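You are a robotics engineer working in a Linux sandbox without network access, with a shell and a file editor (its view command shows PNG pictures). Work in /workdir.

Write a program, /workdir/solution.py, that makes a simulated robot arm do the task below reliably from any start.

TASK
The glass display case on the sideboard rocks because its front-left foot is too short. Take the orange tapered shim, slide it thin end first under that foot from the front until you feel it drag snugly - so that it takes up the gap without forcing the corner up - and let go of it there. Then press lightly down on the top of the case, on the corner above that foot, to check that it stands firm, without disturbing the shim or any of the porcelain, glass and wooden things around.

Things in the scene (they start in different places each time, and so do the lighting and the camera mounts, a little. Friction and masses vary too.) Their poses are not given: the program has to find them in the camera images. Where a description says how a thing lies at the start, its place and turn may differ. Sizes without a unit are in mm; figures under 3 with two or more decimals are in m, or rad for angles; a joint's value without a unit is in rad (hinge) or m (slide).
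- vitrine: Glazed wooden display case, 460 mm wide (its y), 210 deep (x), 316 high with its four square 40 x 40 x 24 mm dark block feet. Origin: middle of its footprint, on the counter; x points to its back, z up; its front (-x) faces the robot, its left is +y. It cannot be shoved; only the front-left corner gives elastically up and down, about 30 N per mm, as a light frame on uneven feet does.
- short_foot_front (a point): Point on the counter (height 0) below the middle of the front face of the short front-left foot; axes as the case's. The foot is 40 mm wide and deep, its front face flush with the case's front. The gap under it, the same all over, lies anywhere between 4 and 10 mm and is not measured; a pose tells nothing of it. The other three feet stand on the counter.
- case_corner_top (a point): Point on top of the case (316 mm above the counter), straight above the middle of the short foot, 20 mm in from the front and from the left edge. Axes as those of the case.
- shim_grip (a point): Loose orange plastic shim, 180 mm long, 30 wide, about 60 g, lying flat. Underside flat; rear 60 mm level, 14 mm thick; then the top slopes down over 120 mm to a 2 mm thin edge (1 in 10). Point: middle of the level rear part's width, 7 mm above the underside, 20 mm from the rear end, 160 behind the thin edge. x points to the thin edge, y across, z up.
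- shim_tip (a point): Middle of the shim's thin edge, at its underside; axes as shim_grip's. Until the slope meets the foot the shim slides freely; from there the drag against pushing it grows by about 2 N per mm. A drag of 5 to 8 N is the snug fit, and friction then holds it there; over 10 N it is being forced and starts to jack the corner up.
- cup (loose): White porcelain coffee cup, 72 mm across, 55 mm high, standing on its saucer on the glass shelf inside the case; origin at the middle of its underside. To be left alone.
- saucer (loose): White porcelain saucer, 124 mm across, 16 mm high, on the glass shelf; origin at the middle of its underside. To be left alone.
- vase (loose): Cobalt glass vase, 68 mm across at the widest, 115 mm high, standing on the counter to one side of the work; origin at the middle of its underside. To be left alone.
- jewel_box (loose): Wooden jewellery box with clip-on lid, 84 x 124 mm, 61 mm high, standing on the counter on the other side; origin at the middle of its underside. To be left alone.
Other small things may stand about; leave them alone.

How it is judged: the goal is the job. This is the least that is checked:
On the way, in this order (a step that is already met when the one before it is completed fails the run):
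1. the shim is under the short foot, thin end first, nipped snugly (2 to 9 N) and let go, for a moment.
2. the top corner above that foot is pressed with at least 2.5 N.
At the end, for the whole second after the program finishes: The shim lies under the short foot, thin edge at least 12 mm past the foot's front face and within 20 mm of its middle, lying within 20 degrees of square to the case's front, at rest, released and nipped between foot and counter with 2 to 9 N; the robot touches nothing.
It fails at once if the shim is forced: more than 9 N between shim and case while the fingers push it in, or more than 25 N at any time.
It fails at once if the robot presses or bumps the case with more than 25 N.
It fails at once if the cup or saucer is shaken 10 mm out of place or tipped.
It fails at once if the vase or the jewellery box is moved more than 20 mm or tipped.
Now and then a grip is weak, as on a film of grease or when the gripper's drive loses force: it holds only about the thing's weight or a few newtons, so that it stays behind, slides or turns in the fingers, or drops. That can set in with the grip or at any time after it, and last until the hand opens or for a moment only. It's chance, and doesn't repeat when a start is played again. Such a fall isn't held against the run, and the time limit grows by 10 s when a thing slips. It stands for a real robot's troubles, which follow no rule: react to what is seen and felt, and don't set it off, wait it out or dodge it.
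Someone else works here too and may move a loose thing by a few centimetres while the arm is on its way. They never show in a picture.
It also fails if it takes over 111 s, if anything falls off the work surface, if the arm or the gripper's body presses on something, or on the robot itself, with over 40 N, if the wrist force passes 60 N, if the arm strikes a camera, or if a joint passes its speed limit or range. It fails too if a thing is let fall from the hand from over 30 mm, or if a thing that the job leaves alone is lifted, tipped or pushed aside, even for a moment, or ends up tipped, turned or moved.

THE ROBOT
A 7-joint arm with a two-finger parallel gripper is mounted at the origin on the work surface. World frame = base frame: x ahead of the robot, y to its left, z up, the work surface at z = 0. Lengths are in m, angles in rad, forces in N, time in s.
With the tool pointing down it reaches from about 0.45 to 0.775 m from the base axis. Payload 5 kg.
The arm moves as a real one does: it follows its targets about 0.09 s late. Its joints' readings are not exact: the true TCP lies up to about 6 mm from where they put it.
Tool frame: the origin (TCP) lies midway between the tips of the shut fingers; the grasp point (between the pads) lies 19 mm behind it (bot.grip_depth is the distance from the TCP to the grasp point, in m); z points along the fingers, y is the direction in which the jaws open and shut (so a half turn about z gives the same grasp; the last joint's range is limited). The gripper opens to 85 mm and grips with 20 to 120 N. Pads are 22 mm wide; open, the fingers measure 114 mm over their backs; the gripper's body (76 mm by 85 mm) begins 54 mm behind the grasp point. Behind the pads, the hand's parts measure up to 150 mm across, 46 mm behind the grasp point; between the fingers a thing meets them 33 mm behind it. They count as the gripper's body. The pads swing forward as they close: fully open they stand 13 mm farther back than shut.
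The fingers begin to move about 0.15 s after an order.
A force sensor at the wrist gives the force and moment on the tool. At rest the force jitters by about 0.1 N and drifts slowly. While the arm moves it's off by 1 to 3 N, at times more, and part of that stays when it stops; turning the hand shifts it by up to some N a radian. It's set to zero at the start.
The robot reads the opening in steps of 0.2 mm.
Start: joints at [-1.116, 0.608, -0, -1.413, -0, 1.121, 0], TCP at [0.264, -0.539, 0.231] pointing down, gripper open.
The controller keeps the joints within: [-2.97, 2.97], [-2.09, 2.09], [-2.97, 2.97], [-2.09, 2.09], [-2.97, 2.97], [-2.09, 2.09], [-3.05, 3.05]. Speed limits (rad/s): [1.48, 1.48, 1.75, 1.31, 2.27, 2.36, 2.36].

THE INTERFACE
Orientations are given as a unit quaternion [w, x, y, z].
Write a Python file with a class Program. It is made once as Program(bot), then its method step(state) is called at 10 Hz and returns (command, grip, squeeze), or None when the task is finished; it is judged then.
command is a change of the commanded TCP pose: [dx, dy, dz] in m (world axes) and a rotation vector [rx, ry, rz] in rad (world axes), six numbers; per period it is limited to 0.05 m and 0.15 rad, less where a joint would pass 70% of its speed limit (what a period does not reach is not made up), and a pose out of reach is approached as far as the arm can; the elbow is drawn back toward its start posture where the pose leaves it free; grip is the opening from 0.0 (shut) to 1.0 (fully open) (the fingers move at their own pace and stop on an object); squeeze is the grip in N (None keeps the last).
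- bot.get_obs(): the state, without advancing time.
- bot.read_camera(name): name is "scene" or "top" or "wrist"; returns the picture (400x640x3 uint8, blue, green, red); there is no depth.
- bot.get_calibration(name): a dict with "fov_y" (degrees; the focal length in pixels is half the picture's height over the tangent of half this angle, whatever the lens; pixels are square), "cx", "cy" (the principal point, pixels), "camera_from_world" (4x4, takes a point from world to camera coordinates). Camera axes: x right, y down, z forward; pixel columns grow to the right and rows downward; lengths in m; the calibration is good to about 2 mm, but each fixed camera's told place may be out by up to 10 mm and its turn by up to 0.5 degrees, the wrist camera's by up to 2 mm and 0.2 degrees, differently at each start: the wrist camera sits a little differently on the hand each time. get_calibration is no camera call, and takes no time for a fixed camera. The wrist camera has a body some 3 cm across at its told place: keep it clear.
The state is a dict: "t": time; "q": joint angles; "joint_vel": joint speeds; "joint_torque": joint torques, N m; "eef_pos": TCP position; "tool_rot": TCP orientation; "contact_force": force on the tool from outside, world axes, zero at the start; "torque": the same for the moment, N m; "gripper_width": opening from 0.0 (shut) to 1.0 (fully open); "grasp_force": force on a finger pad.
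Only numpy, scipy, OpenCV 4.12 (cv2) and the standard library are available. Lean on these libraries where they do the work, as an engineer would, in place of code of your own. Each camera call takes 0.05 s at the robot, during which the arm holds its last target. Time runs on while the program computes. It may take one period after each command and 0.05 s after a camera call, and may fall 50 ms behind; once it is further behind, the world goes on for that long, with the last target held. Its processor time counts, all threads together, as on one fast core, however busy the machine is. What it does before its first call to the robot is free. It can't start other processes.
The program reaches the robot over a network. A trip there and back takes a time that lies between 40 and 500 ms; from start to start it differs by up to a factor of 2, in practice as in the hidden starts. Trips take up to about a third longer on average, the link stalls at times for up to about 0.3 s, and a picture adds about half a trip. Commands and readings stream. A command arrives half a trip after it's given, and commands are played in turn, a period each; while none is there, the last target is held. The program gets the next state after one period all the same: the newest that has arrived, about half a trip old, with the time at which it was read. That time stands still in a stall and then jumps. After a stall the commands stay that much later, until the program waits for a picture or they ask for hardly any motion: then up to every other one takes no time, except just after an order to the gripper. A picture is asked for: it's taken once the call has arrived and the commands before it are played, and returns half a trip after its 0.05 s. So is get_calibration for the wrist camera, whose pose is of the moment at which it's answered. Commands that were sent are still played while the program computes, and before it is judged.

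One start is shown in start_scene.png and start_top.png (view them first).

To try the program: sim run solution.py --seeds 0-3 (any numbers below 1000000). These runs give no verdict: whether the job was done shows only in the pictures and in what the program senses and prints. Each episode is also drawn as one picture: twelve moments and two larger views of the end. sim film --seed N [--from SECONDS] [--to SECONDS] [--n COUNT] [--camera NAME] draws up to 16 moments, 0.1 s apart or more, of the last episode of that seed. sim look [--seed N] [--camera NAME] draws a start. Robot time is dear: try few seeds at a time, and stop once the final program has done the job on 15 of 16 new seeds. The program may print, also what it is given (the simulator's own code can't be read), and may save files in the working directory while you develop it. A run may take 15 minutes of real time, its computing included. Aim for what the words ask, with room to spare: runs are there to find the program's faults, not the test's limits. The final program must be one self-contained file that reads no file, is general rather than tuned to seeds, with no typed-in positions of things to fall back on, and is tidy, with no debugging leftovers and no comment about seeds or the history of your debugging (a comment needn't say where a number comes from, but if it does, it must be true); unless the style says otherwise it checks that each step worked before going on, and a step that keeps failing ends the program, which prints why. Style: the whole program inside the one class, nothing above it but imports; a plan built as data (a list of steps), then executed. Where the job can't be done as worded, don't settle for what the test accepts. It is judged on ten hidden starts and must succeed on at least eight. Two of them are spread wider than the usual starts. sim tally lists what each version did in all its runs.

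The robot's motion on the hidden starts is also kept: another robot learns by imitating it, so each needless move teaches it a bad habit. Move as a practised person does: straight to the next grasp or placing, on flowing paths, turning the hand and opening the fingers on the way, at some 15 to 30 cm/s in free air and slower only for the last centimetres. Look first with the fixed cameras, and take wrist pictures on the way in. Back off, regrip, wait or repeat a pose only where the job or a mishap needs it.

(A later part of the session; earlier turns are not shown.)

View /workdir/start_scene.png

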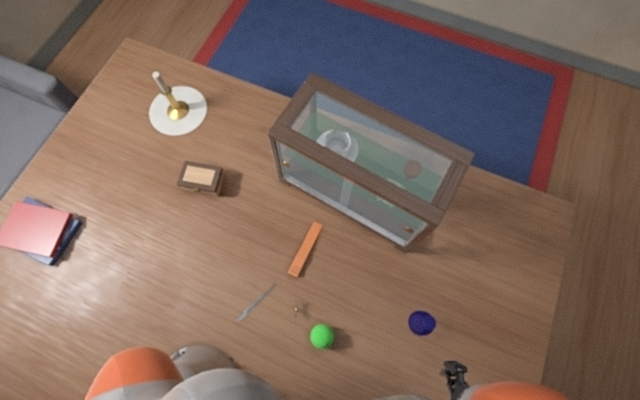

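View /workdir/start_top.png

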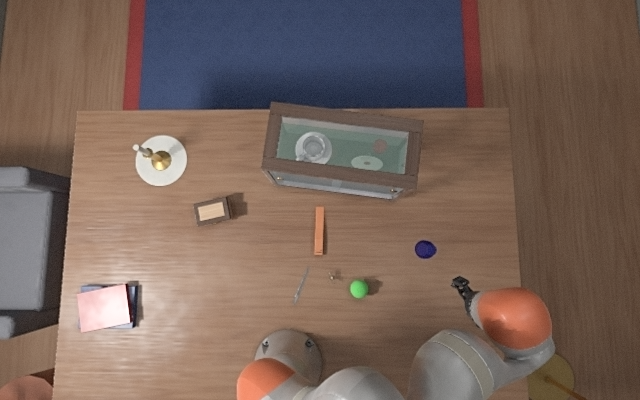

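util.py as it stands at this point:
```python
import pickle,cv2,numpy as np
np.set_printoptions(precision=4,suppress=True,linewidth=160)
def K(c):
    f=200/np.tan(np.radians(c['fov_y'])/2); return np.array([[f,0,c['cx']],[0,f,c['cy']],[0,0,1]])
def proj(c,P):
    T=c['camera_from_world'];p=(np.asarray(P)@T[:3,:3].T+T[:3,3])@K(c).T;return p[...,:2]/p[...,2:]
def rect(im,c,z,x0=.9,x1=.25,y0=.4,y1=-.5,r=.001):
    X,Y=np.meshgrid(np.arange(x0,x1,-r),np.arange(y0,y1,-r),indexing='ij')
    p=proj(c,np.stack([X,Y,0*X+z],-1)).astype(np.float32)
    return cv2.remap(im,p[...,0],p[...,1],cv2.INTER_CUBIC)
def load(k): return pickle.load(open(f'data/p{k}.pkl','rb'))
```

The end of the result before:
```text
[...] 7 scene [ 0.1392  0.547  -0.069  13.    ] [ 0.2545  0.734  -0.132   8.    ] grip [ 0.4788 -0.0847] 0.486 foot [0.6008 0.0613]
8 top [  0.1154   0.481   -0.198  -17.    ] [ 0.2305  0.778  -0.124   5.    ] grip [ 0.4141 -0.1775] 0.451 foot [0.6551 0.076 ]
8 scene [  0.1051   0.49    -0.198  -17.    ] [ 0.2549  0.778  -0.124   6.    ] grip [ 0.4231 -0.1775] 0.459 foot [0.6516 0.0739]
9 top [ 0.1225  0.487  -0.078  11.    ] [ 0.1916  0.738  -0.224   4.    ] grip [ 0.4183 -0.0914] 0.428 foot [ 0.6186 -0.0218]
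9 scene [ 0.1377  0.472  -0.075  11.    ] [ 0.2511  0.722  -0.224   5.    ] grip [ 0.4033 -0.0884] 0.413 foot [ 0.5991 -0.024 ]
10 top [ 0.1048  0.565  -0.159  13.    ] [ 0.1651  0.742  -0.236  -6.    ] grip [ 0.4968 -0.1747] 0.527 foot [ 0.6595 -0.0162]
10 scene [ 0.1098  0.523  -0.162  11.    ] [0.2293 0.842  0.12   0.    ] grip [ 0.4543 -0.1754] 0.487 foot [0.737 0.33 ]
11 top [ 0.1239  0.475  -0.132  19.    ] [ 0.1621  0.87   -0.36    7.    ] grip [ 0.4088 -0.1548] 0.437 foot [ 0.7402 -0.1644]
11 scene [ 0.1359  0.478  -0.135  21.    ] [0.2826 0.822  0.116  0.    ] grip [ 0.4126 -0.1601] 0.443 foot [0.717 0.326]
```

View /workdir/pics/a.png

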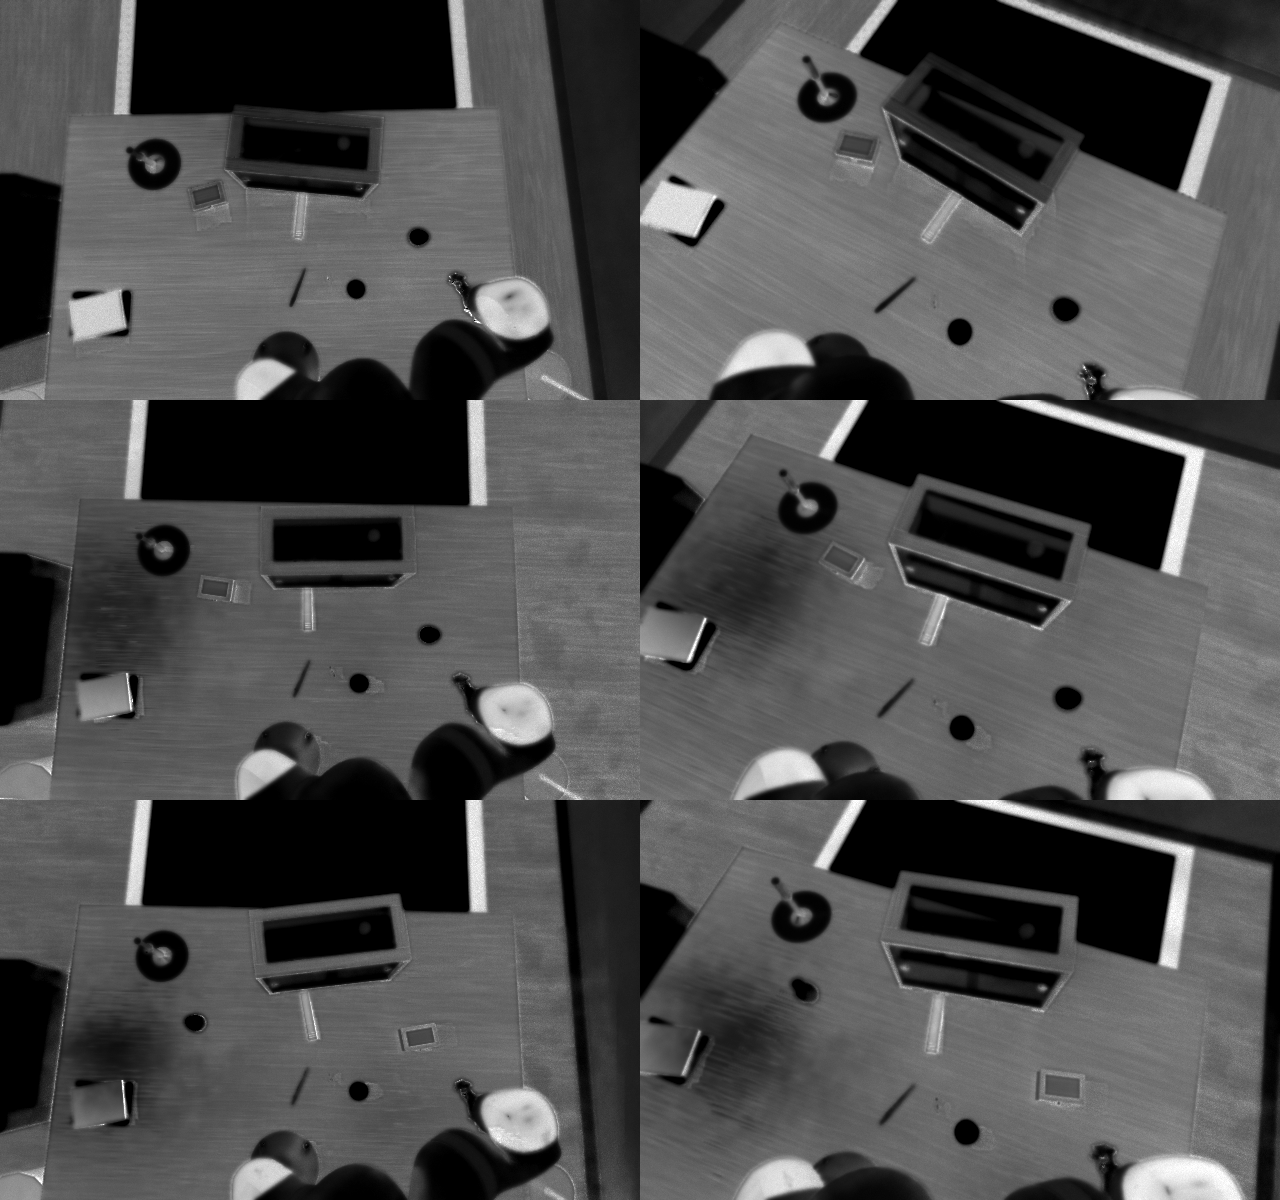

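```bash
cd /workdir; cat > coarse.py <<'E'
from util import *
import time
def warm(im):
    l=np.log(im.astype(np.float32)+8); return l[...,2]-l[...,0]*.5-l[...,1]*.5
def match(F,r,x0,y0,yaws,mk):
    best=(-9,)
    for a in yaws:
        T=mk(a); m=cv2.matchTemplate(F,T,cv2.TM_CCORR); _,v,_,(j,i)=cv2.minMaxLoc(m)
        if v>best[0]: best=(v,x0-(i+T.shape[0]//2)*r,y0-(j+T.shape[1]//2)*r,np.degrees(a))
    return np.array(best)
def box(a,r,n,hx,hy):
    g=-(np.arange(-n,n+1))*r;X,Y=np.meshgrid(g,g,indexing='ij')
    u=X*np.cos(a)+Y*np.sin(a);v=-X*np.sin(a)+Y*np.cos(a)
    return (np.clip((hx-abs(u))/r+.5,0,1)*np.clip((hy-abs(v))/r+.5,0,1)).astype(np.float32)
def caseT(a):
    i=box(a,.005,52,.07,.195);o=box(a,.005,52,.095,.22)-i;i=i-box(a,.005,52,.045,.17);return o/o.sum()-i/i.sum()
ims=[];out={}
for k in range(12):
    d=load(k)
    for n in ['top','scene']:
        F=warm(d[n]);t=time.time()
        c=match(rect(np.clip((F-.05)/.1,0,1),d[n+'_cal'],.316,1.15,.35,.5,-.7,.005),.005,1.15,.5,np.radians(np.arange(-26,27,2)),caseT)
        a=np.radians(c[3]);f=c[1:3]+np.array([[np.cos(a),-np.sin(a)],[np.sin(a),np.cos(a)]])@[-.105,.21]
        im=d[n].astype(np.float32);O=im[...,2]-im[...,0]*.5-im[...,1]*.5
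        O=rect(np.log(np.maximum(O,5))+F,d[n+'_cal'],.008,.8,.25,.35,-.45,.002)
        O=O-cv2.morphologyEx(O,cv2.MORPH_OPEN,cv2.getStructuringElement(2,(25,25)))
        if n=='top':ims.append(np.clip(O*250,0,255).astype(np.uint8))
        print(k,n,c,f,round(time.time()-t,2));out[k,n]=c
cv2.imwrite('pics/a.png',np.vstack([np.hstack(ims[i:i+4]) for i in (0,4,8)]))
E
python3 coarse.py
```

View /workdir/pics/a.png

```text
0 top [ 0.587  0.715 -0.075 -6.   ] [0.6325 0.1448] 0.06
0 scene [ 0.5961  0.725  -0.085  -6.    ] [0.6425 0.1348] 0.05
1 top [ 0.6779  0.77   -0.18   -4.    ] [0.6799 0.0368] 0.05
1 scene [ 0.7861  0.76   -0.18   -2.    ] [0.6624 0.0335] 0.05
2 top [ 0.7467  0.775  -0.17   -8.    ] [0.7002 0.0526] 0.05
2 scene [ 0.6934  0.755  -0.165  -8.    ] [0.6802 0.0576] 0.05
3 top [ 0.7239  0.72   -0.16    2.    ] [0.6077 0.0462] 0.05
3 scene [ 0.6961  0.72   -0.155   2.    ] [0.6077 0.0512] 0.05
4 top [ 0.6242  0.76   -0.095   4.    ] [0.6406 0.1072] 0.05
4 scene [ 0.7182  0.76   -0.095   4.    ] [0.6406 0.1072] 0.05
5 top [ 0.6191  0.705  -0.19    8.    ] [0.5718 0.0033] 0.05
5 scene [ 0.6574  0.71   -0.185   8.    ] [0.5768 0.0083] 0.05
6 top [ 0.7736  0.735  -0.145  -2.    ] [0.6374 0.0685] 0.05
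6 scene [ 0.7454  0.745  -0.14   -2.    ] [0.6474 0.0735] 0.05
7 top [ 0.6854  0.745  -0.135   8.    ] [0.6118 0.0583] 0.05
7 scene [ 0.7143  0.735  -0.13    8.    ] [0.6018 0.0633] 0.05
8 top [ 0.6818  0.775  -0.125   4.    ] [0.6556 0.0772] 0.05
8 scene [ 0.7322  0.78   -0.13    6.    ] [0.6536 0.0679] 0.05
9 top [ 0.5275  0.74   -0.22    4.    ] [ 0.6206 -0.0178] 0.05
9 scene [ 0.7151  0.72   -0.22    4.    ] [ 0.6006 -0.0178] 0.05
10 top [ 0.6512  0.74   -0.24   -6.    ] [ 0.6575 -0.0202] 0.05
10 scene [ 0.8013  0.745  -0.235  -6.    ] [ 0.6625 -0.0152] 0.06
11 top [ 0.579  0.71  -0.235 -6.   ] [ 0.6275 -0.0152] 0.05
11 scene [ 0.6439  0.71   -0.24   -6.    ] [ 0.6275 -0.0202] 0.05
```

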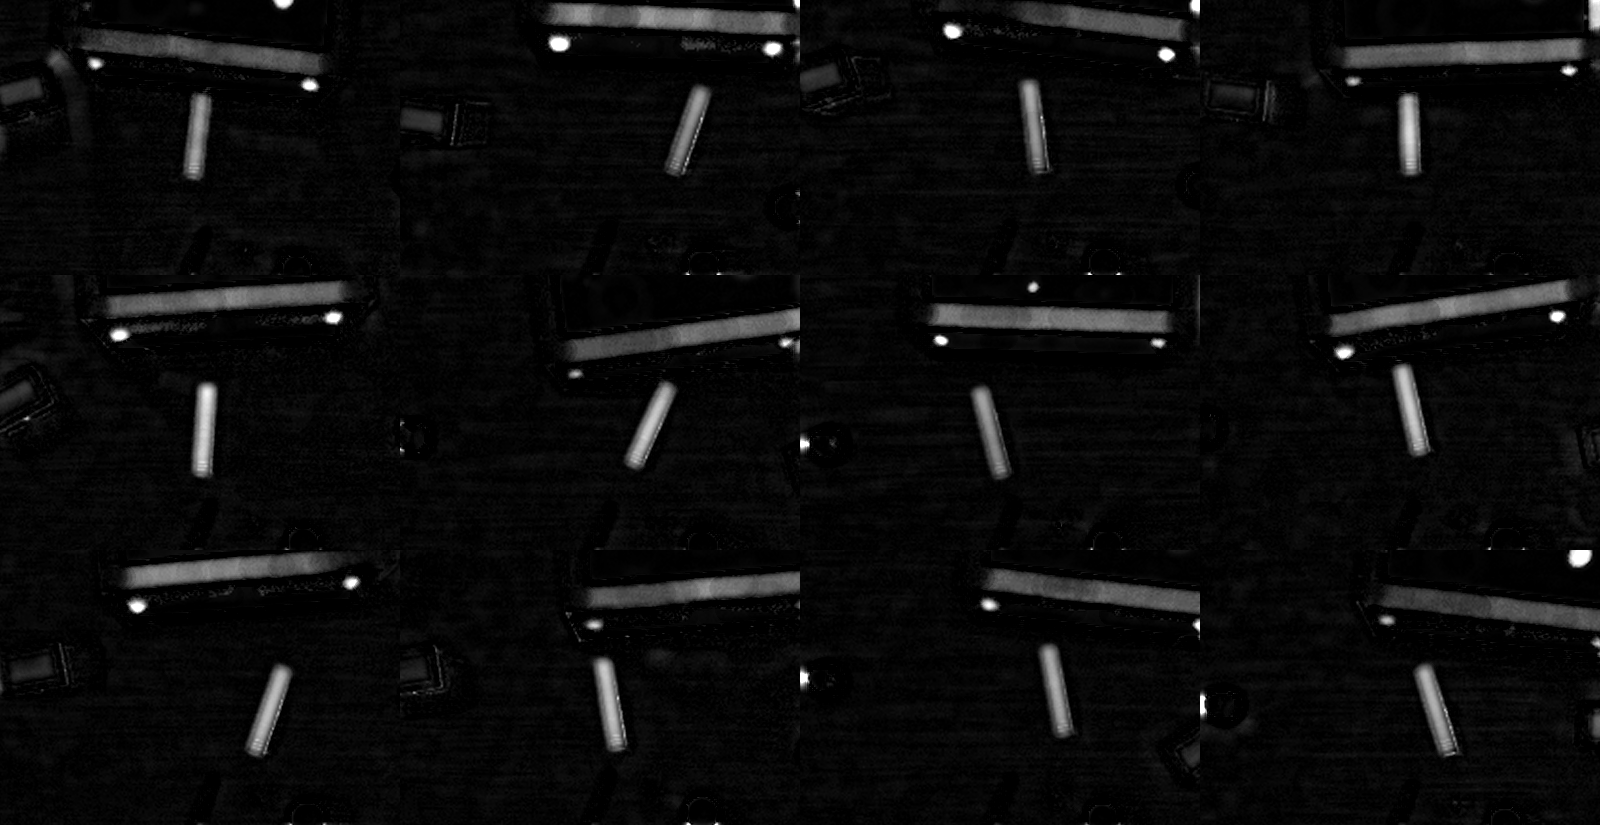

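```bash
cd /workdir; cat > exp.py <<'E'
import numpy as np, cv2, pickle, os
from scipy.spatial.transform import Rotation as Rot
exec(open('util.py').read())
src=open('coarse.py').read(); exec(src[src.index('def warm'):src.index('ims=[]')])
def shimT(a):
    i=box(a,.003,40,.09,.015);o=box(a,.003,40,.11,.027)-i;return (i-o)/i.sum()
def RR(p): return Rot.from_euler('ZYX',[p[3],-p[4],np.pi])
class Program:
    def __init__(s,bot):
        s.bot=bot;s.log=[];s.pics=[];s.tag='';s.g=1.;s.sq=40
        s.st=bot.get_obs();C=[];S=[]
        for n in ['top','scene']:
            im=bot.read_camera(n);cal=bot.get_calibration(n);F=warm(im)
            C.append(match(rect(np.clip((F-.05)/.1,0,1),cal,.316,1.15,.35,.5,-.7,.005),.005,1.15,.5,np.radians(np.arange(-26,27,1)),caseT)[1:])
            im=im.astype(np.float32);O=im[...,2]-im[...,0]*.5-im[...,1]*.5
            O=rect(np.log(np.maximum(O,5))+F,cal,.008,.75,.25,.35,-.45,.003)
            O=O-cv2.morphologyEx(O,cv2.MORPH_OPEN,cv2.getStructuringElement(2,(17,17)))
            S.append(match(O,.003,.75,.35,np.radians(np.arange(-45,45,1)),shimT)[1:])
        print(C,S);s.c=np.mean(C,0);s.s=np.mean(S,0)
        s.hc=bot.get_calibration('wrist')
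        x=Rot.from_quat(np.roll(s.st['tool_rot'],-1)).apply([1,0,0])
        s.p=np.r_[s.st['eef_pos'],np.arctan2(x[1],x[0]),0];s.gen=s.run()
    def to(s,p):
        p=np.array(p,float);c=np.r_[p[:3]-s.p[:3],(RR(p)*RR(s.p).inv()).as_rotvec()];s.p=p;return c,s.g,s.sq
    def move(s,p,T):
        a=s.p.copy();n=int(T*10)
        for i in range(1,n+1):
            u=i/n;yield s.to(a+(np.array(p)-a)*(u**3*(10-15*u+6*u*u)))
    def wait(s,n):
        for i in range(n): yield s.to(s.p)
    def pic(s):
        yield from s.wait(2)
        im=s.bot.read_camera('wrist');s.pics.append((im,s.bot.get_calibration('wrist'),s.tag))
    def F(s): return s.st['contact_force']
    def run(s):
        a=np.radians(s.s[2]);u=np.array([np.cos(a),np.sin(a)]);g=s.s[:2]-.078*u
        b=np.radians(s.c[2]);e=np.array([np.cos(b),np.sin(b)]);f=s.c[:2]-.105*e+.21*np.array([-e[1],e[0]])
        s.tag='look';s.g=.75
        yield from s.move([f[0]-.14,f[1]-.17,.22,b,.3],3.5);yield from s.pic()
        yield from s.move([f[0]-.14,f[1]-.10,.15,b,.3],1);yield from s.pic()
        yield from s.move([*g,.12,a,0.],1.2);yield from s.pic()
        yield from s.move([*g,.04,a,0],1);yield from s.pic()
        yield from s.move([*g,.006,a,0],.8);s.tag='touch';yield from s.wait(4);f0=s.F()
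        while s.F()[2]-f0[2]<4 and s.p[2]>-.025: yield s.to(s.p-[0,0,.0003,0,0])
        yield from s.wait(4);yield from s.pic()
        s.tag='grasp';yield from s.move(s.p+[0,0,.009,0,0],.4);s.g=0;yield from s.wait(12);yield from s.pic();z=s.p[2]
        s.tag='carry';yield from s.move(s.p+[-.0,0,.008,0,0],.5)
        yield from s.move([*(f-.185*e),z+.008,b,0],1.5);yield from s.pic()
        s.tag='down';yield from s.move(s.p-[0,0,.005,0,0],.4);yield from s.wait(4);f0=s.F()
        while s.F()[2]-f0[2]<2.5 and s.p[2]>z-.01: yield s.to(s.p-[0,0,.0001,0,0])
        yield from s.wait(5);s.tag='slide';h=[];p0=s.p.copy()
        for i in range(400):
            yield s.to(s.p+[*(e*.0003),0,0,0]);h.append(-s.F()[:2]@e)
            if i>30 and h[-1]-np.median(h[-40:-15])>4: break
            if i%80==79:yield from s.pic()
        s.tag='hold';yield from s.wait(10);yield from s.pic()
        s.tag='open';s.g=.7;yield from s.wait(10);yield from s.pic()
        s.tag='up';yield from s.move(s.p+[-.03,0,.1,0,.3],1.5);yield from s.pic()
        s.g=0;yield from s.move(s.p+[-.0,0,.25,0,0],2);yield from s.pic()
        yield from s.move([*(f+.02*e),.33,b,.2],1.5);yield from s.pic();s.tag='press';yield from s.wait(3);f0=s.F()
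        while s.F()[2]-f0[2]<6 and s.p[2]>.3: yield s.to(s.p-[0,0,.0003,0,0])
        yield from s.wait(8)
        yield from s.move(s.p+[0,0,.03,0,0],.7)
    def step(s,st):
        s.st=st;s.log.append((s.tag,s.p.copy(),st))
        c=next(s.gen,None)
        if c is None or len(s.log)%100==0:
            pickle.dump(dict(log=s.log,pics=s.pics,c=s.c,s=s.s),open('data/e_%d.pkl'%abs(s.hc['cx']*0+s.c[0]*1e4),'wb'))
        return c
E
sim run exp.py --seeds 4; ls data pics
```

```text
seed 4: stopped at 33.61 s: the force at the wrist passed 60 N (33.61 s, 0.35 s of it while the program computed)
  peaks (forces smoothed over 0.04 s; joint_speed as a share of its limit): {'wrist_N': 60.13, 'joint_speed': 0.41}
  printed:
    [array([ 0.705, -0.19 ,  7.   ]), array([ 0.71 , -0.185,  8.   ])] [array([  0.501,  -0.151, -25.   ]), array([  0.501,  -0.148, -25.   ])]
seed 4 drawn, picture: /workdir/pics/film_13_4.png
1 run
data:
e_7074.pkl
p0.pkl
p1.pkl
p10.pkl
p11.pkl
p2.pkl
p3.pkl
p4.pkl
p5.pkl
p6.pkl
p7.pkl
p8.pkl
p9.pkl

pics:
a.png
b.png
film_13_4.png
look_1.png
m_scene.png
m_top.png
w.png
```

```bash
cd /workdir; python3 -c "import matplotlib" ; cat > show.py <<'E'
from util import *
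import sys
d=pickle.load(open(sys.argv[1],'rb'))
P=[p[0] for p in d['pics']]
while len(P)%3:P.append(0*P[0])
cv2.imwrite('pics/a.png',np.vstack([np.hstack(P[i:i+3]) for i in range(0,len(P),3)]))
for i,(tag,p,s) in enumerate(d['log']):
    if tag!='look' or i%4==0:print(i,tag,round(s['t'],2),(p[:3]*1e3).round(1),((s['eef_pos']-p[:3])*1e3).round(1),s['contact_force'].round(1),s['torque'].round(2),round(s['gripper_width']*85,1),round(s['grasp_force']),s['q'][3].round(2))
E
python3 show.py data/e_7074.pkl
```

View /workdir/pics/a.png

View /workdir/pics/film_13_4.png

```text
0  1.22 [ 263.6 -539.   231.3] [0. 0. 0.] [ 0.2 -0.4  0.1] [0.02 0.01 0.01] 85.1 0 -1.41
4 look 1.62 [ 265.7 -534.3  231.2] [-2.  -4.5  0.1] [-0.4 -0.5 -0.3] [-0.02  0.    0.01] 81.6 0 -1.41
8 look 2.02 [ 277.7 -508.1  230.4] [-10.1 -22.    0.6] [-0.1 -0.5  0.2] [ 0.01  0.01 -0.01] 63.7 0 -1.44
12 look 2.42 [ 302.2 -454.7  228.8] [-19.4 -42.5   1.3] [-0.1 -0.4 -0.5] [ 0.    0.02 -0.  ] 63.7 0 -1.55
16 look 2.82 [ 336.  -381.1  226.6] [-25.9 -56.9   1.7] [ 0.2 -0.4  0.4] [0.06 0.06 0.01] 63.7 0 -1.71
20 look 3.23 [ 372.6 -301.3  224.2] [-27.3 -60.1   1.8] [ 1.5  0.5 -0.3] [ 0.09  0.13 -0.01] 63.7 0 -1.87
24 look 3.62 [ 404.5 -231.6  222.1] [-24.  -52.8   1.6] [ 0.8  1.2 -0.3] [ 0.06  0.2  -0.  ] 63.7 0 -1.99
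28 look 3.97 [ 426.  -184.8  220.7] [-18.8 -41.3   1.2] [ 0.7 -0.8 -0.7] [0.02 0.24 0.01] 63.7 0 -2.05
32 look 4.42 [ 435.  -165.1  220.1] [-11.  -24.1   0.7] [ 0.5 -0.5  0.4] [-0.04  0.29 -0.01] 63.7 0 -2.07
36 look 4.82 [ 436. -163.  220.] [-1.6 -3.5  0.1] [ 1.1 -0.1  0.5] [-0.03  0.31 -0.01] 63.7 0 -2.08
40 look 5.96 [ 436.  -151.6  208.6] [  0.  -11.3  11.3] [0.6 0.2 0. ] [-0.05  0.31 -0.01] 63.7 0 -2.08
44 look 6.36 [ 436.  -104.4  161.4] [  7.8 -39.8  39. ] [-0.6 -0.7  0.4] [-0.08  0.3  -0.02] 63.7 0 -2.09
48 look 6.76 [436. -93. 150.] [ 26.5 -15.6  13.4] [ 1.   1.3 -1.3] [0.01 0.26 0.01] 63.7 0 -2.09
52 look 7.76 [435.4 -95.4 146.9] [28.9 -8.5 11.6] [ 1.2 -0.5 -0.3] [-0.06  0.28 -0.01] 63.7 0 -2.09
56 look 8.16 [ 432.3 -108.4  130.4] [30.8 -0.5 21.6] [ 0.9 -0.5  0.2] [0.   0.23 0.01] 63.7 0 -2.06
60 look 8.57 [ 430.3 -116.4  120.2] [29.6 -6.1 14.6] [ 0.1 -0.  -0.6] [-0.    0.02 -0.02] 63.7 0 -1.92
64 look 9.57 [ 430.3 -116.5  119.3] [ 28.4 -10.9   9.3] [ 0.4 -0.4  0.2] [-0.03 -0.03 -0.  ] 63.7 0 -1.87
68 look 9.97 [ 430.3 -116.5   80. ] [ 28.5 -10.9  42.8] [ 0.8 -0.9  1.1] [-0.03 -0.04  0.02] 63.7 0 -1.87
72 look 10.38 [ 430.3 -116.5   40.7] [ 28.4 -10.9  32.8] [ 0.2  0.  -1.2] [-0.03 -0.02  0.  ] 63.7 0 -1.88
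76 look 11.38 [ 430.3 -116.5   39.5] [ 28.4 -10.9   9.1] [0.2 0.2 0.1] [-0.01 -0.02  0.01] 63.7 0 -1.88
80 look 11.78 [ 430.3 -116.5   15.4] [ 28.5 -10.9  29.2] [ 0.7 -0.1  0.7] [-0.01 -0.03 -0.01] 63.7 0 -1.88
84 touch 12.19 [ 430.3 -116.5    6. ] [ 28.3 -10.9  12.3] [ 0.5  0.3 -0.5] [-0.03 -0.05  0.  ] 63.7 0 -1.88
85 touch 12.29 [ 430.3 -116.5    6. ] [ 28.3 -10.9   9.4] [ 0.7 -0.1 -0.9] [-0.01 -0.02  0.01] 63.7 0 -1.88
86 touch 12.38 [ 430.3 -116.5    6. ] [ 28.4 -10.9   8.7] [ 0.7 -0.1  0.6] [-0.02 -0.01  0.01] 63.7 0 -1.88
87 touch 12.48 [ 430.3 -116.5    6. ] [ 28.4 -10.9   8.6] [0.5 0.4 0.2] [ 0.01 -0.03  0.  ] 63.7 0 -1.88
88 touch 12.57 [ 430.3 -116.5    5.7] [ 28.4 -10.9   8.9] [1.  0.3 0.5] [-0.01 -0.03 -0.01] 63.7 0 -1.88
89 touch 12.68 [ 430.3 -116.5    5.4] [ 28.4 -10.9   9.2] [0.7 0.2 0.2] [-0.01 -0.03  0.  ] 63.7 0 -1.88
90 touch 12.78 [ 430.3 -116.5    5.1] [ 28.4 -10.9   9.4] [0.7 0.2 0.5] [-0.02 -0.03 -0.01] 63.7 0 -1.88
91 touch 12.88 [ 430.3 -116.5    4.8] [ 28.4 -10.9   9.5] [0.7 0.3 0.2] [-0.03 -0.05  0.01] 63.7 0 -1.88
92 touch 12.99 [ 430.3 -116.5    4.5] [ 28.4 -10.9   9.4] [0.7 0.2 0.4] [-0.02 -0.03  0.  ] 63.7 0 -1.88
93 touch 13.08 [ 430.3 -116.5    4.2] [ 28.4 -10.9   9.5] [0.4 0.4 0.2] [-0.02 -0.02 -0.  ] 63.7 0 -1.88
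94 touch 13.18 [ 430.3 -116.5    3.9] [ 28.4 -10.9   9.5] [0.7 0.  0.3] [-0.01 -0.03  0.02] 63.7 0 -1.88
95 touch 13.28 [ 430.3 -116.5    3.6] [ 28.4 -10.9   9.5] [0.5 0.5 0.7] [-0.01 -0.02 -0.  ] 63.7 0 -1.88
96 touch 13.38 [ 430.3 -116.5    3.3] [ 28.4 -10.9   9.5] [0.2 0.6 0.4] [-0.02 -0.04 -0.01] 63.7 0 -1.88
97 touch 13.49 [ 430.3 -116.5    3. ] [ 28.4 -10.9   9.5] [0.6 0.3 0.3] [-0.02 -0.03 -0.01] 63.7 0 -1.88
98 touch 13.59 [ 430.3 -116.5    2.7] [ 28.4 -10.9   9.5] [0.4 0.5 0.4] [-0.03 -0.03  0.  ] 63.7 0 -1.88
99 touch 13.68 [ 430.3 -116.5    2.4] [ 28.4 -10.9   9.5] [0.5 0.6 0.3] [-0.02 -0.04 -0.  ] 63.7 0 -1.88
100 touch 13.78 [ 430.3 -116.5    2.1] [ 28.4 -10.9   9.5] [0.6 0.3 0.3] [-0.02 -0.   -0.01] 63.7 0 -1.88
101 touch 13.88 [ 430.3 -116.5    1.8] [ 28.4 -10.9   9.5] [0.6 0.3 0.4] [-0.01 -0.03  0.  ] 63.7 0 -1.88
102 touch 13.99 [ 430.3 -116.5    1.5] [ 28.4 -10.9   9.5] [0.8 0.4 0.1] [-0.01 -0.03 -0.01] 63.7 0 -1.88
103 touch 14.08 [ 430.3 -116.5    1.2] [ 28.4 -10.9   9.5] [0.9 0.2 0.3] [-0.02 -0.05 -0.01] 63.7 0 -1.88
104 touch 14.18 [ 430.3 -116.5    0.9] [ 28.4 -10.9   9.5] [0.5 0.1 0.2] [-0.02 -0.06 -0.  ] 63.7 0 -1.88
105 touch 14.28 [ 430.3 -116.5    0.6] [ 28.4 -10.9   9.5] [0.7 0.  0.2] [-0.01 -0.03 -0.01] 63.7 0 -1.88
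106 touch 14.38 [ 430.3 -116.5    0.3] [ 28.4 -10.9   9.5] [0.5 0.3 0.3] [-0.   -0.03  0.01] 63.7 0 -1.88
107 touch 14.48 [ 430.3 -116.5   -0. ] [ 28.4 -10.9   9.5] [0.9 0.3 0.2] [ 0.   -0.05 -0.02] 63.7 0 -1.88
108 touch 14.58 [ 430.3 -116.5   -0.3] [ 28.4 -10.9   9.5] [0.9 0.3 0.4] [-0.03 -0.03 -0.  ] 63.7 0 -1.88
109 touch 14.68 [ 430.3 -116.5   -0.6] [ 28.4 -10.9   9.5] [0.7 0.4 0.2] [ 0.   -0.03  0.02] 63.7 0 -1.88
110 touch 14.79 [ 430.3 -116.5   -0.9] [ 28.4 -10.9   9.5] [ 0.6  0.1 -0.1] [-0.03 -0.04 -0.  ] 63.7 0 -1.88
111 touch 14.88 [ 430.3 -116.5   -1.2] [ 28.4 -10.9   9.5] [0.6 0.  0. ] [-0.01 -0.04  0.  ] 63.7 0 -1.88
112 touch 14.98 [ 430.3 -116.5   -1.5] [ 28.4 -10.9   9.5] [ 0.9 -0.2  0. ] [-0.03 -0.02 -0.01] 63.7 0 -1.88
113 touch 15.08 [ 430.3 -116.5   -1.8] [ 28.4 -10.9   9.5] [ 0.7 -0.5  0.2] [-0.02 -0.04 -0.01] 63.7 0 -1.88
114 touch 15.18 [ 430.3 -116.5   -2.1] [ 28.4 -10.9   9.5] [ 0.4 -0.5  0.1] [-0.03 -0.04  0.01] 63.7 0 -1.88
115 touch 15.29 [ 430.3 -116.5   -2.4] [ 28.4 -10.9   9.5] [ 0.6 -0.1 -0.2] [-0.03 -0.06  0.01] 63.7 0 -1.88
116 touch 15.38 [ 430.3 -116.5   -2.7] [ 28.4 -10.9   9.5] [ 0.8 -0.1  0.3] [-0.03 -0.04  0.01] 63.7 0 -1.88
117 touch 15.49 [ 430.3 -116.5   -3. ] [ 28.4 -10.9   9.5] [0.6 0.1 0.2] [-0.01 -0.04 -0.  ] 63.7 0 -1.88
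118 touch 15.57 [ 430.3 -116.5   -3.3] [ 28.4 -10.9   9.5] [ 0.6 -0.1  0.1] [-0.02 -0.03  0.01] 63.7 0 -1.88
119 touch 15.68 [ 430.3 -116.5   -3.6] [ 28.4 -10.9   9.5] [ 0.7 -0.3  0.5] [-0.04 -0.03  0.01] 63.7 0 -1.88
120 touch 15.79 [ 430.3 -116.5   -3.9] [ 28.4 -10.9   9.5] [ 0.3 -0.1  0.6] [-0.02 -0.04  0.  ] 63.7 0 -1.88
121 touch 15.89 [ 430.3 -116.5   -4.2] [ 28.4 -10.9   9.5] [ 0.6 -0.3  0.3] [-0.03 -0.01  0.  ] 63.7 0 -1.88
122 touch 15.99 [ 430.3 -116.5   -4.5] [ 28.4 -10.9   9.5] [ 0.4  0.  -0.1] [-0.01 -0.03 -0.01] 63.7 0 -1.88
123 touch 16.08 [ 430.3 -116.5   -4.8] [ 28.4 -10.9   9.5] [ 0.4 -0.   0.4] [-0.03 -0.02  0.  ] 63.7 0 -1.88
124 touch 16.18 [ 430.3 -116.5   -5.1] [ 28.4 -10.9   9.5] [0.1 0.1 0.3] [-0.02 -0.03  0.01] 63.7 0 -1.88
125 touch 16.28 [ 430.3 -116.5   -5.4] [ 28.4 -10.9   9.5] [ 0.2 -0.2  0. ] [-0.   -0.01  0.  ] 63.7 0 -1.88
126 touch 16.38 [ 430.3 -116.5   -5.7] [ 28.4 -10.9   9.5] [ 0.2 -0.3 -0.1] [-0.03 -0.03 -0.01] 63.7 0 -1.88
127 touch 16.48 [ 430.3 -116.5   -6. ] [ 28.4 -10.9   9.5] [ 0.1 -0.1  0.4] [-0.03 -0.02  0.  ] 63.7 0 -1.88
128 touch 16.58 [ 430.3 -116.5   -6.3] [ 28.4 -10.9   9.5] [ 0.6 -0.3 -0.1] [-0.02 -0.03 -0.01] 63.7 0 -1.88
129 touch 16.69 [ 430.3 -116.5   -6.6] [ 28.4 -10.9   9.5] [ 0.3 -0.1  0.4] [-0.01 -0.02  0.02] 63.7 0 -1.87
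130 touch 16.77 [ 430.3 -116.5   -6.9] [ 28.4 -10.9   9.5] [0.5 0.1 0.1] [-0.01 -0.   -0.  ] 63.7 0 -1.87
131 touch 16.88 [ 430.3 -116.5   -7.2] [ 28.4 -10.9   9.5] [0.1 0.  0.2] [-0.   -0.01  0.  ] 63.7 0 -1.87
132 touch 16.98 [ 430.3 -116.5   -7.5] [ 28.4 -10.9   9.5] [ 0.4 -0.3  0. ] [-0.04 -0.01 -0.01] 63.7 0 -1.87
133 touch 17.08 [ 430.3 -116.5   -7.8] [ 28.4 -10.9   9.5] [0.4 0.2 0.1] [-0.04 -0.03  0.01] 63.7 0 -1.87
134 touch 17.19 [ 430.3 -116.5   -8.1] [ 28.4 -10.9   9.5] [ 0.3 -0.2  0.2] [-0.01 -0.02  0.01] 63.7 0 -1.87
135 touch 17.28 [ 430.3 -116.5   -8.4] [ 28.4 -10.9   9.5] [0.4 0.1 0.5] [-0.02 -0.01 -0.  ] 63.7 0 -1.87
136 touch 17.38 [ 430.3 -116.5   -8.7] [ 28.4 -10.9   9.5] [0.3 0.1 0.4] [-0.03 -0.05  0.02] 63.7 0 -1.87
137 touch 17.48 [ 430.3 -116.5   -9. ] [ 28.4 -10.9   9.5] [ 0.6 -0.1  0.3] [-0.03 -0.01  0.  ] 63.7 0 -1.87
138 touch 17.58 [ 430.3 -116.5   -9.3] [ 28.4 -10.9   9.5] [0.6 0.3 0.1] [-0.03 -0.05  0.02] 63.7 0 -1.87
139 touch 17.68 [ 430.3 -116.5   -9.6] [ 28.4 -10.9   9.5] [0.9 0.2 0.2] [-0.01 -0.03 -0.  ] 63.7 0 -1.87
140 touch 17.78 [ 430.3 -116.5   -9.9] [ 28.4 -10.9   9.5] [ 0.7  0.1 -0. ] [-0.02 -0.04 -0.  ] 63.7 0 -1.87
141 touch 17.88 [ 430.3 -116.5  -10.2] [ 28.4 -10.9   9.5] [0.5 0.2 0.2] [-0.03 -0.04  0.  ] 63.7 0 -1.87
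142 touch 17.98 [ 430.3 -116.5  -10.5] [ 28.4 -10.9   9.5] [ 0.6  0.2 -0. ] [-0.02 -0.02  0.01] 63.7 0 -1.87
143 touch 18.08 [ 430.3 -116.5  -10.8] [ 28.4 -10.9   9.5] [0.8 0.  0.3] [-0.04 -0.03 -0.01] 63.7 0 -1.87
144 touch 18.19 [ 430.3 -116.5  -11.1] [ 28.4 -10.9   9.5] [ 0.7 -0.1  0.1] [-0.02 -0.04  0.01] 63.7 0 -1.87
145 touch 18.28 [ 430.3 -116.5  -11.4] [ 28.4 -10.9   9.5] [ 0.9 -0.1 -0.3] [-0.05 -0.04 -0.01] 63.7 0 -1.87
146 touch 18.38 [ 430.3 -116.5  -11.7] [ 28.4 -10.9   9.5] [ 0.9 -0.3 -0. ] [-0.01 -0.04  0.02] 63.7 0 -1.87
147 touch 18.49 [ 430.3 -116.5  -12. ] [ 28.4 -10.9   9.5] [ 0.3 -0.3  2.5] [-0.08  0.06  0.01] 63.7 1 -1.87
148 touch 18.57 [ 430.3 -116.5  -12.3] [ 28.4 -10.9   9.6] [-1.4  0.1 10.7] [-0.24  0.49 -0.08] 63.7 5 -1.87
149 touch 18.68 [ 430.3 -116.5  -12.3] [ 28.4 -11.    9.5] [-3.5  0.8 22.5] [-0.45  1.16 -0.13] 63.9 11 -1.87
150 touch 18.78 [ 430.3 -116.5  -12.3] [ 28.5 -11.    9.3] [-5.6  1.5 33.5] [-0.61  1.81 -0.21] 63.9 17 -1.87
151 touch 18.88 [ 430.3 -116.5  -12.3] [ 28.5 -11.    9.2] [-7.4  2.3 42.5] [-0.75  2.32 -0.25] 63.9 21 -1.87
152 touch 18.98 [ 430.3 -116.5  -12.3] [ 28.5 -11.    9.2] [-7.5  2.1 42.8] [-0.75  2.38 -0.27] 63.9 21 -1.87
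153 touch 19.08 [ 430.3 -116.5  -12.3] [ 28.5 -11.    9.2] [-7.3  2.  43.1] [-0.73  2.37 -0.26] 63.9 21 -1.87
154 touch 19.18 [ 430.3 -116.5  -12.3] [ 28.5 -11.    9.2] [-7.7  2.5 42.8] [-0.73  2.4  -0.26] 63.9 21 -1.87
155 grasp 19.92 [ 430.3 -116.5  -11.4] [ 28.5 -11.    8.3] [-7.9  2.5 43.3] [-0.71  2.45 -0.27] 63.9 22 -1.87
156 grasp 20.0 [ 430.3 -116.5   -7.8] [ 28.5 -11.    4.7] [-7.9  2.6 43.2] [-0.71  2.43 -0.27] 63.9 22 -1.87
157 grasp 20.1 [ 430.3 -116.5   -4.2] [ 28.4 -11.    1.2] [-6.2  2.5 33.4] [-0.49  1.93 -0.24] 63.9 17 -1.87
158 grasp 20.21 [ 430.3 -116.5   -3.3] [ 28.4 -10.9   1.3] [ 0.4  0.1 -0.2] [-0.   -0.03  0.  ] 63.7 0 -1.87
159 grasp 20.32 [ 430.3 -116.5   -3.3] [ 28.4 -10.9   4.6] [ 0.7 -0.5  0.2] [-0.02 -0.05  0.02] 63.7 0 -1.87
160 grasp 20.41 [ 430.3 -116.5   -3.3] [ 28.5 -10.9   7.3] [1.  0.3 0.5] [-0.   -0.04  0.01] 63.7 0 -1.88
161 grasp 20.51 [ 430.3 -116.5   -3.3] [ 28.4 -10.9   8.4] [0.7 0.3 0.3] [-0.03 -0.05 -0.01] 63.7 0 -1.88
162 grasp 20.61 [ 430.3 -116.5   -3.3] [ 28.4 -10.9   8.6] [ 0.5  0.2 -0. ] [ 0.01 -0.03  0.  ] 60.2 0 -1.88
163 grasp 20.71 [ 430.3 -116.5   -3.3] [ 28.4 -10.9   8.6] [ 0.6 -0.   0.2] [ 0.   -0.04 -0.  ] 45.7 0 -1.88
164 grasp 20.82 [ 430.3 -116.5   -3.3] [ 28.4 -10.9   8.6] [-1.1 -0.3 15.5] [-0.26  0.26 -0.24] 29.6 17 -1.88
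165 grasp 20.92 [ 430.3 -116.5   -3.3] [ 28.5 -11.    8.8] [-1.5 -0.3 12. ] [-0.08  0.5  -0.18] 28.8 39 -1.88
166 grasp 21.01 [ 430.3 -116.5   -3.3] [ 28.5 -11.    8.8] [ 1.3 -0.6  1.7] [ 0.11 -0.12  0.1 ] 28.6 42 -1.88
167 grasp 21.12 [ 430.3 -116.5   -3.3] [ 28.5 -10.9   8.6] [ 0.5 -0.2  0.1] [-0.09 -0.05 -0.  ] 29.8 6 -1.88
168 grasp 21.21 [ 430.3 -116.5   -3.3] [ 28.4 -10.9   8.6] [ 0.4 -0.4  0.2] [-0.09 -0.02  0.01] 29.8 2 -1.88
169 grasp 21.32 [ 430.3 -116.5   -3.3] [ 28.4 -10.9   8.6] [ 0.4 -0.3  0.5] [-0.08 -0.01 -0.  ] 29.8 2 -1.88
170 grasp 21.41 [ 430.3 -116.5   -3.3] [ 28.4 -10.9   8.6] [ 0.3 -0.2  0.3] [-0.11 -0.02 -0.  ] 29.8 2 -1.88
171 grasp 21.51 [ 430.3 -116.5   -3.3] [ 28.4 -10.9   8.6] [0.6 0.1 0.3] [-0.08 -0.03  0.  ] 29.8 2 -1.88
172 grasp 21.61 [ 430.3 -116.5   -3.3] [ 28.4 -10.9   8.6] [ 0.3 -0.2  0.3] [-0.1  -0.02 -0.01] 29.8 2 -1.88
173 carry 22.32 [ 430.3 -116.5   -2.8] [ 28.4 -10.9   8.1] [ 0.4 -0.1  0.3] [-0.1  -0.02  0.01] 29.8 2 -1.88
174 carry 22.43 [ 430.3 -116.5   -0.8] [ 28.4 -10.9   6. ] [ 0.5 -0.3  0.2] [-0.08 -0.02 -0.01] 29.8 2 -1.88
175 carry 22.53 [ 430.3 -116.5    2.2] [ 28.4 -10.9   3.2] [ 0.6  0.1 -0.1] [-0.07 -0.01 -0.  ] 29.8 1 -1.88
176 carry 22.62 [ 430.3 -116.5    4.2] [ 28.4 -10.9   1.8] [ 0.3 -0.  -0.2] [-0.08 -0.02  0.02] 29.8 1 -1.88
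177 carry 22.73 [ 430.3 -116.5    4.7] [ 28.4 -10.9   3.4] [ 0.5 -0.  -0.1] [-0.05 -0.03  0.02] 29.8 1 -1.88
178 carry 22.82 [ 430.2 -116.3    4.7] [ 28.5 -11.2   5.8] [0.5 0.3 0.1] [ 0.   -0.06 -0.  ] 29.8 1 -1.88
179 carry 22.93 [ 429.6 -114.6    4.7] [ 29.2 -12.8   7.9] [ 0.7 -0.6 -0.1] [-0.04 -0.02  0.01] 29.8 1 -1.88
180 carry 23.03 [ 428.1 -110.8    4.7] [ 30.6 -16.6   8.5] [ 0.7 -0.2 -0.1] [-0.08 -0.04 -0.  ] 29.8 2 -1.88
181 carry 23.12 [ 425.7 -104.4    4.7] [ 32.9 -22.6   8.6] [ 0.6 -0.5 -0.2] [-0.13 -0.03 -0.02] 29.8 2 -1.88
182 carry 23.23 [422.4 -95.7   4.7] [ 35.5 -29.8   8.5] [ 0.8 -0.8  0.3] [-0.14 -0.05 -0.01] 29.8 2 -1.88
183 carry 23.32 [418.3 -85.    4.7] [ 38.3 -36.8   8.6] [ 0.7 -0.9 -0.5] [-0.15 -0.04 -0.01] 29.8 2 -1.89
184 carry 23.43 [413.8 -73.    4.7] [ 40.2 -42.1   8.6] [ 1.1 -0.9  0.2] [-0.12 -0.06 -0.  ] 29.8 2 -1.9
185 carry 23.52 [409.1 -60.6   4.7] [ 42.  -46.6   8.6] [ 0.5 -0.9 -0.3] [-0.14 -0.06 -0.02] 29.8 2 -1.91
186 carry 23.62 [404.5 -48.7   4.7] [ 42.6 -48.2   8.6] [ 0.5 -0.9  0.4] [-0.12 -0.05 -0.  ] 29.8 2 -1.93
187 carry 23.73 [400.5 -38.    4.7] [ 42.2 -47.1   8.6] [ 1.4 -1.   0.5] [-0.1  -0.06 -0.03] 29.8 2 -1.95
188 carry 23.83 [397.2 -29.3   4.7] [ 40.5 -42.6   8.6] [ 1.5 -0.5  1. ] [-0.1  -0.05 -0.02] 29.8 2 -1.97
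189 carry 23.93 [394.8 -22.9   4.7] [ 38.8 -38.    8.6] [ 0.8 -1.  -1. ] [-0.07 -0.07 -0.02] 29.8 1 -1.99
190 carry 24.02 [393.3 -19.1   4.7] [ 36.1 -31.1   8.6] [1.5 0.9 0.1] [-0.05 -0.06 -0.02] 29.8 1 -2.0
191 carry 24.12 [392.7 -17.4   4.7] [ 33.6 -24.5   8.6] [ 1.   0.2 -0.2] [-0.01 -0.04  0.01] 29.8 1 -2.02
192 carry 24.23 [392.6 -17.1   4.7] [ 31.  -17.6   8.6] [ 0.4  0.6 -0.1] [-0.03 -0.06 -0.  ] 29.8 1 -2.02
193 carry 24.32 [392.6 -17.1   4.7] [ 29.4 -13.4   8.6] [ 0.8  0.4 -0.3] [-0.03 -0.05 -0.02] 29.8 1 -2.03
194 carry 24.43 [392.6 -17.1   4.7] [ 28.6 -11.4   8.6] [ 1.2 -0.4 -0. ] [-0.06 -0.07 -0.02] 29.8 2 -2.03
195 down 25.15 [392.6 -17.1   4.2] [ 28.4 -10.9   9.1] [ 0.4 -0.2  0.1] [-0.06 -0.07 -0.02] 29.8 2 -2.03
196 down 25.27 [392.6 -17.1   2.2] [ 28.4 -10.9  11.1] [ 1.  -0.3 -0. ] [-0.05 -0.03 -0.  ] 29.8 2 -2.03
197 down 25.36 [392.6 -17.1   0.2] [ 28.4 -10.9  12.9] [ 0.7 -0.2  0.2] [-0.06 -0.04 -0.01] 29.8 2 -2.03
198 down 25.47 [392.6 -17.1  -0.3] [ 28.4 -10.9  12.6] [ 0.5 -0.5  0.2] [-0.08 -0.06 -0.02] 29.8 2 -2.03
199 down 25.55 [392.6 -17.1  -0.3] [ 28.4 -10.9  11.1] [ 0.8 -0.6  0.2] [-0.07 -0.04 -0.02] 29.8 2 -2.03
Traceback (most recent call last):
  File "<string>", line 1, in <module>
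    import matplotlib
ModuleNotFoundError: No module named 'matplotlib'
```

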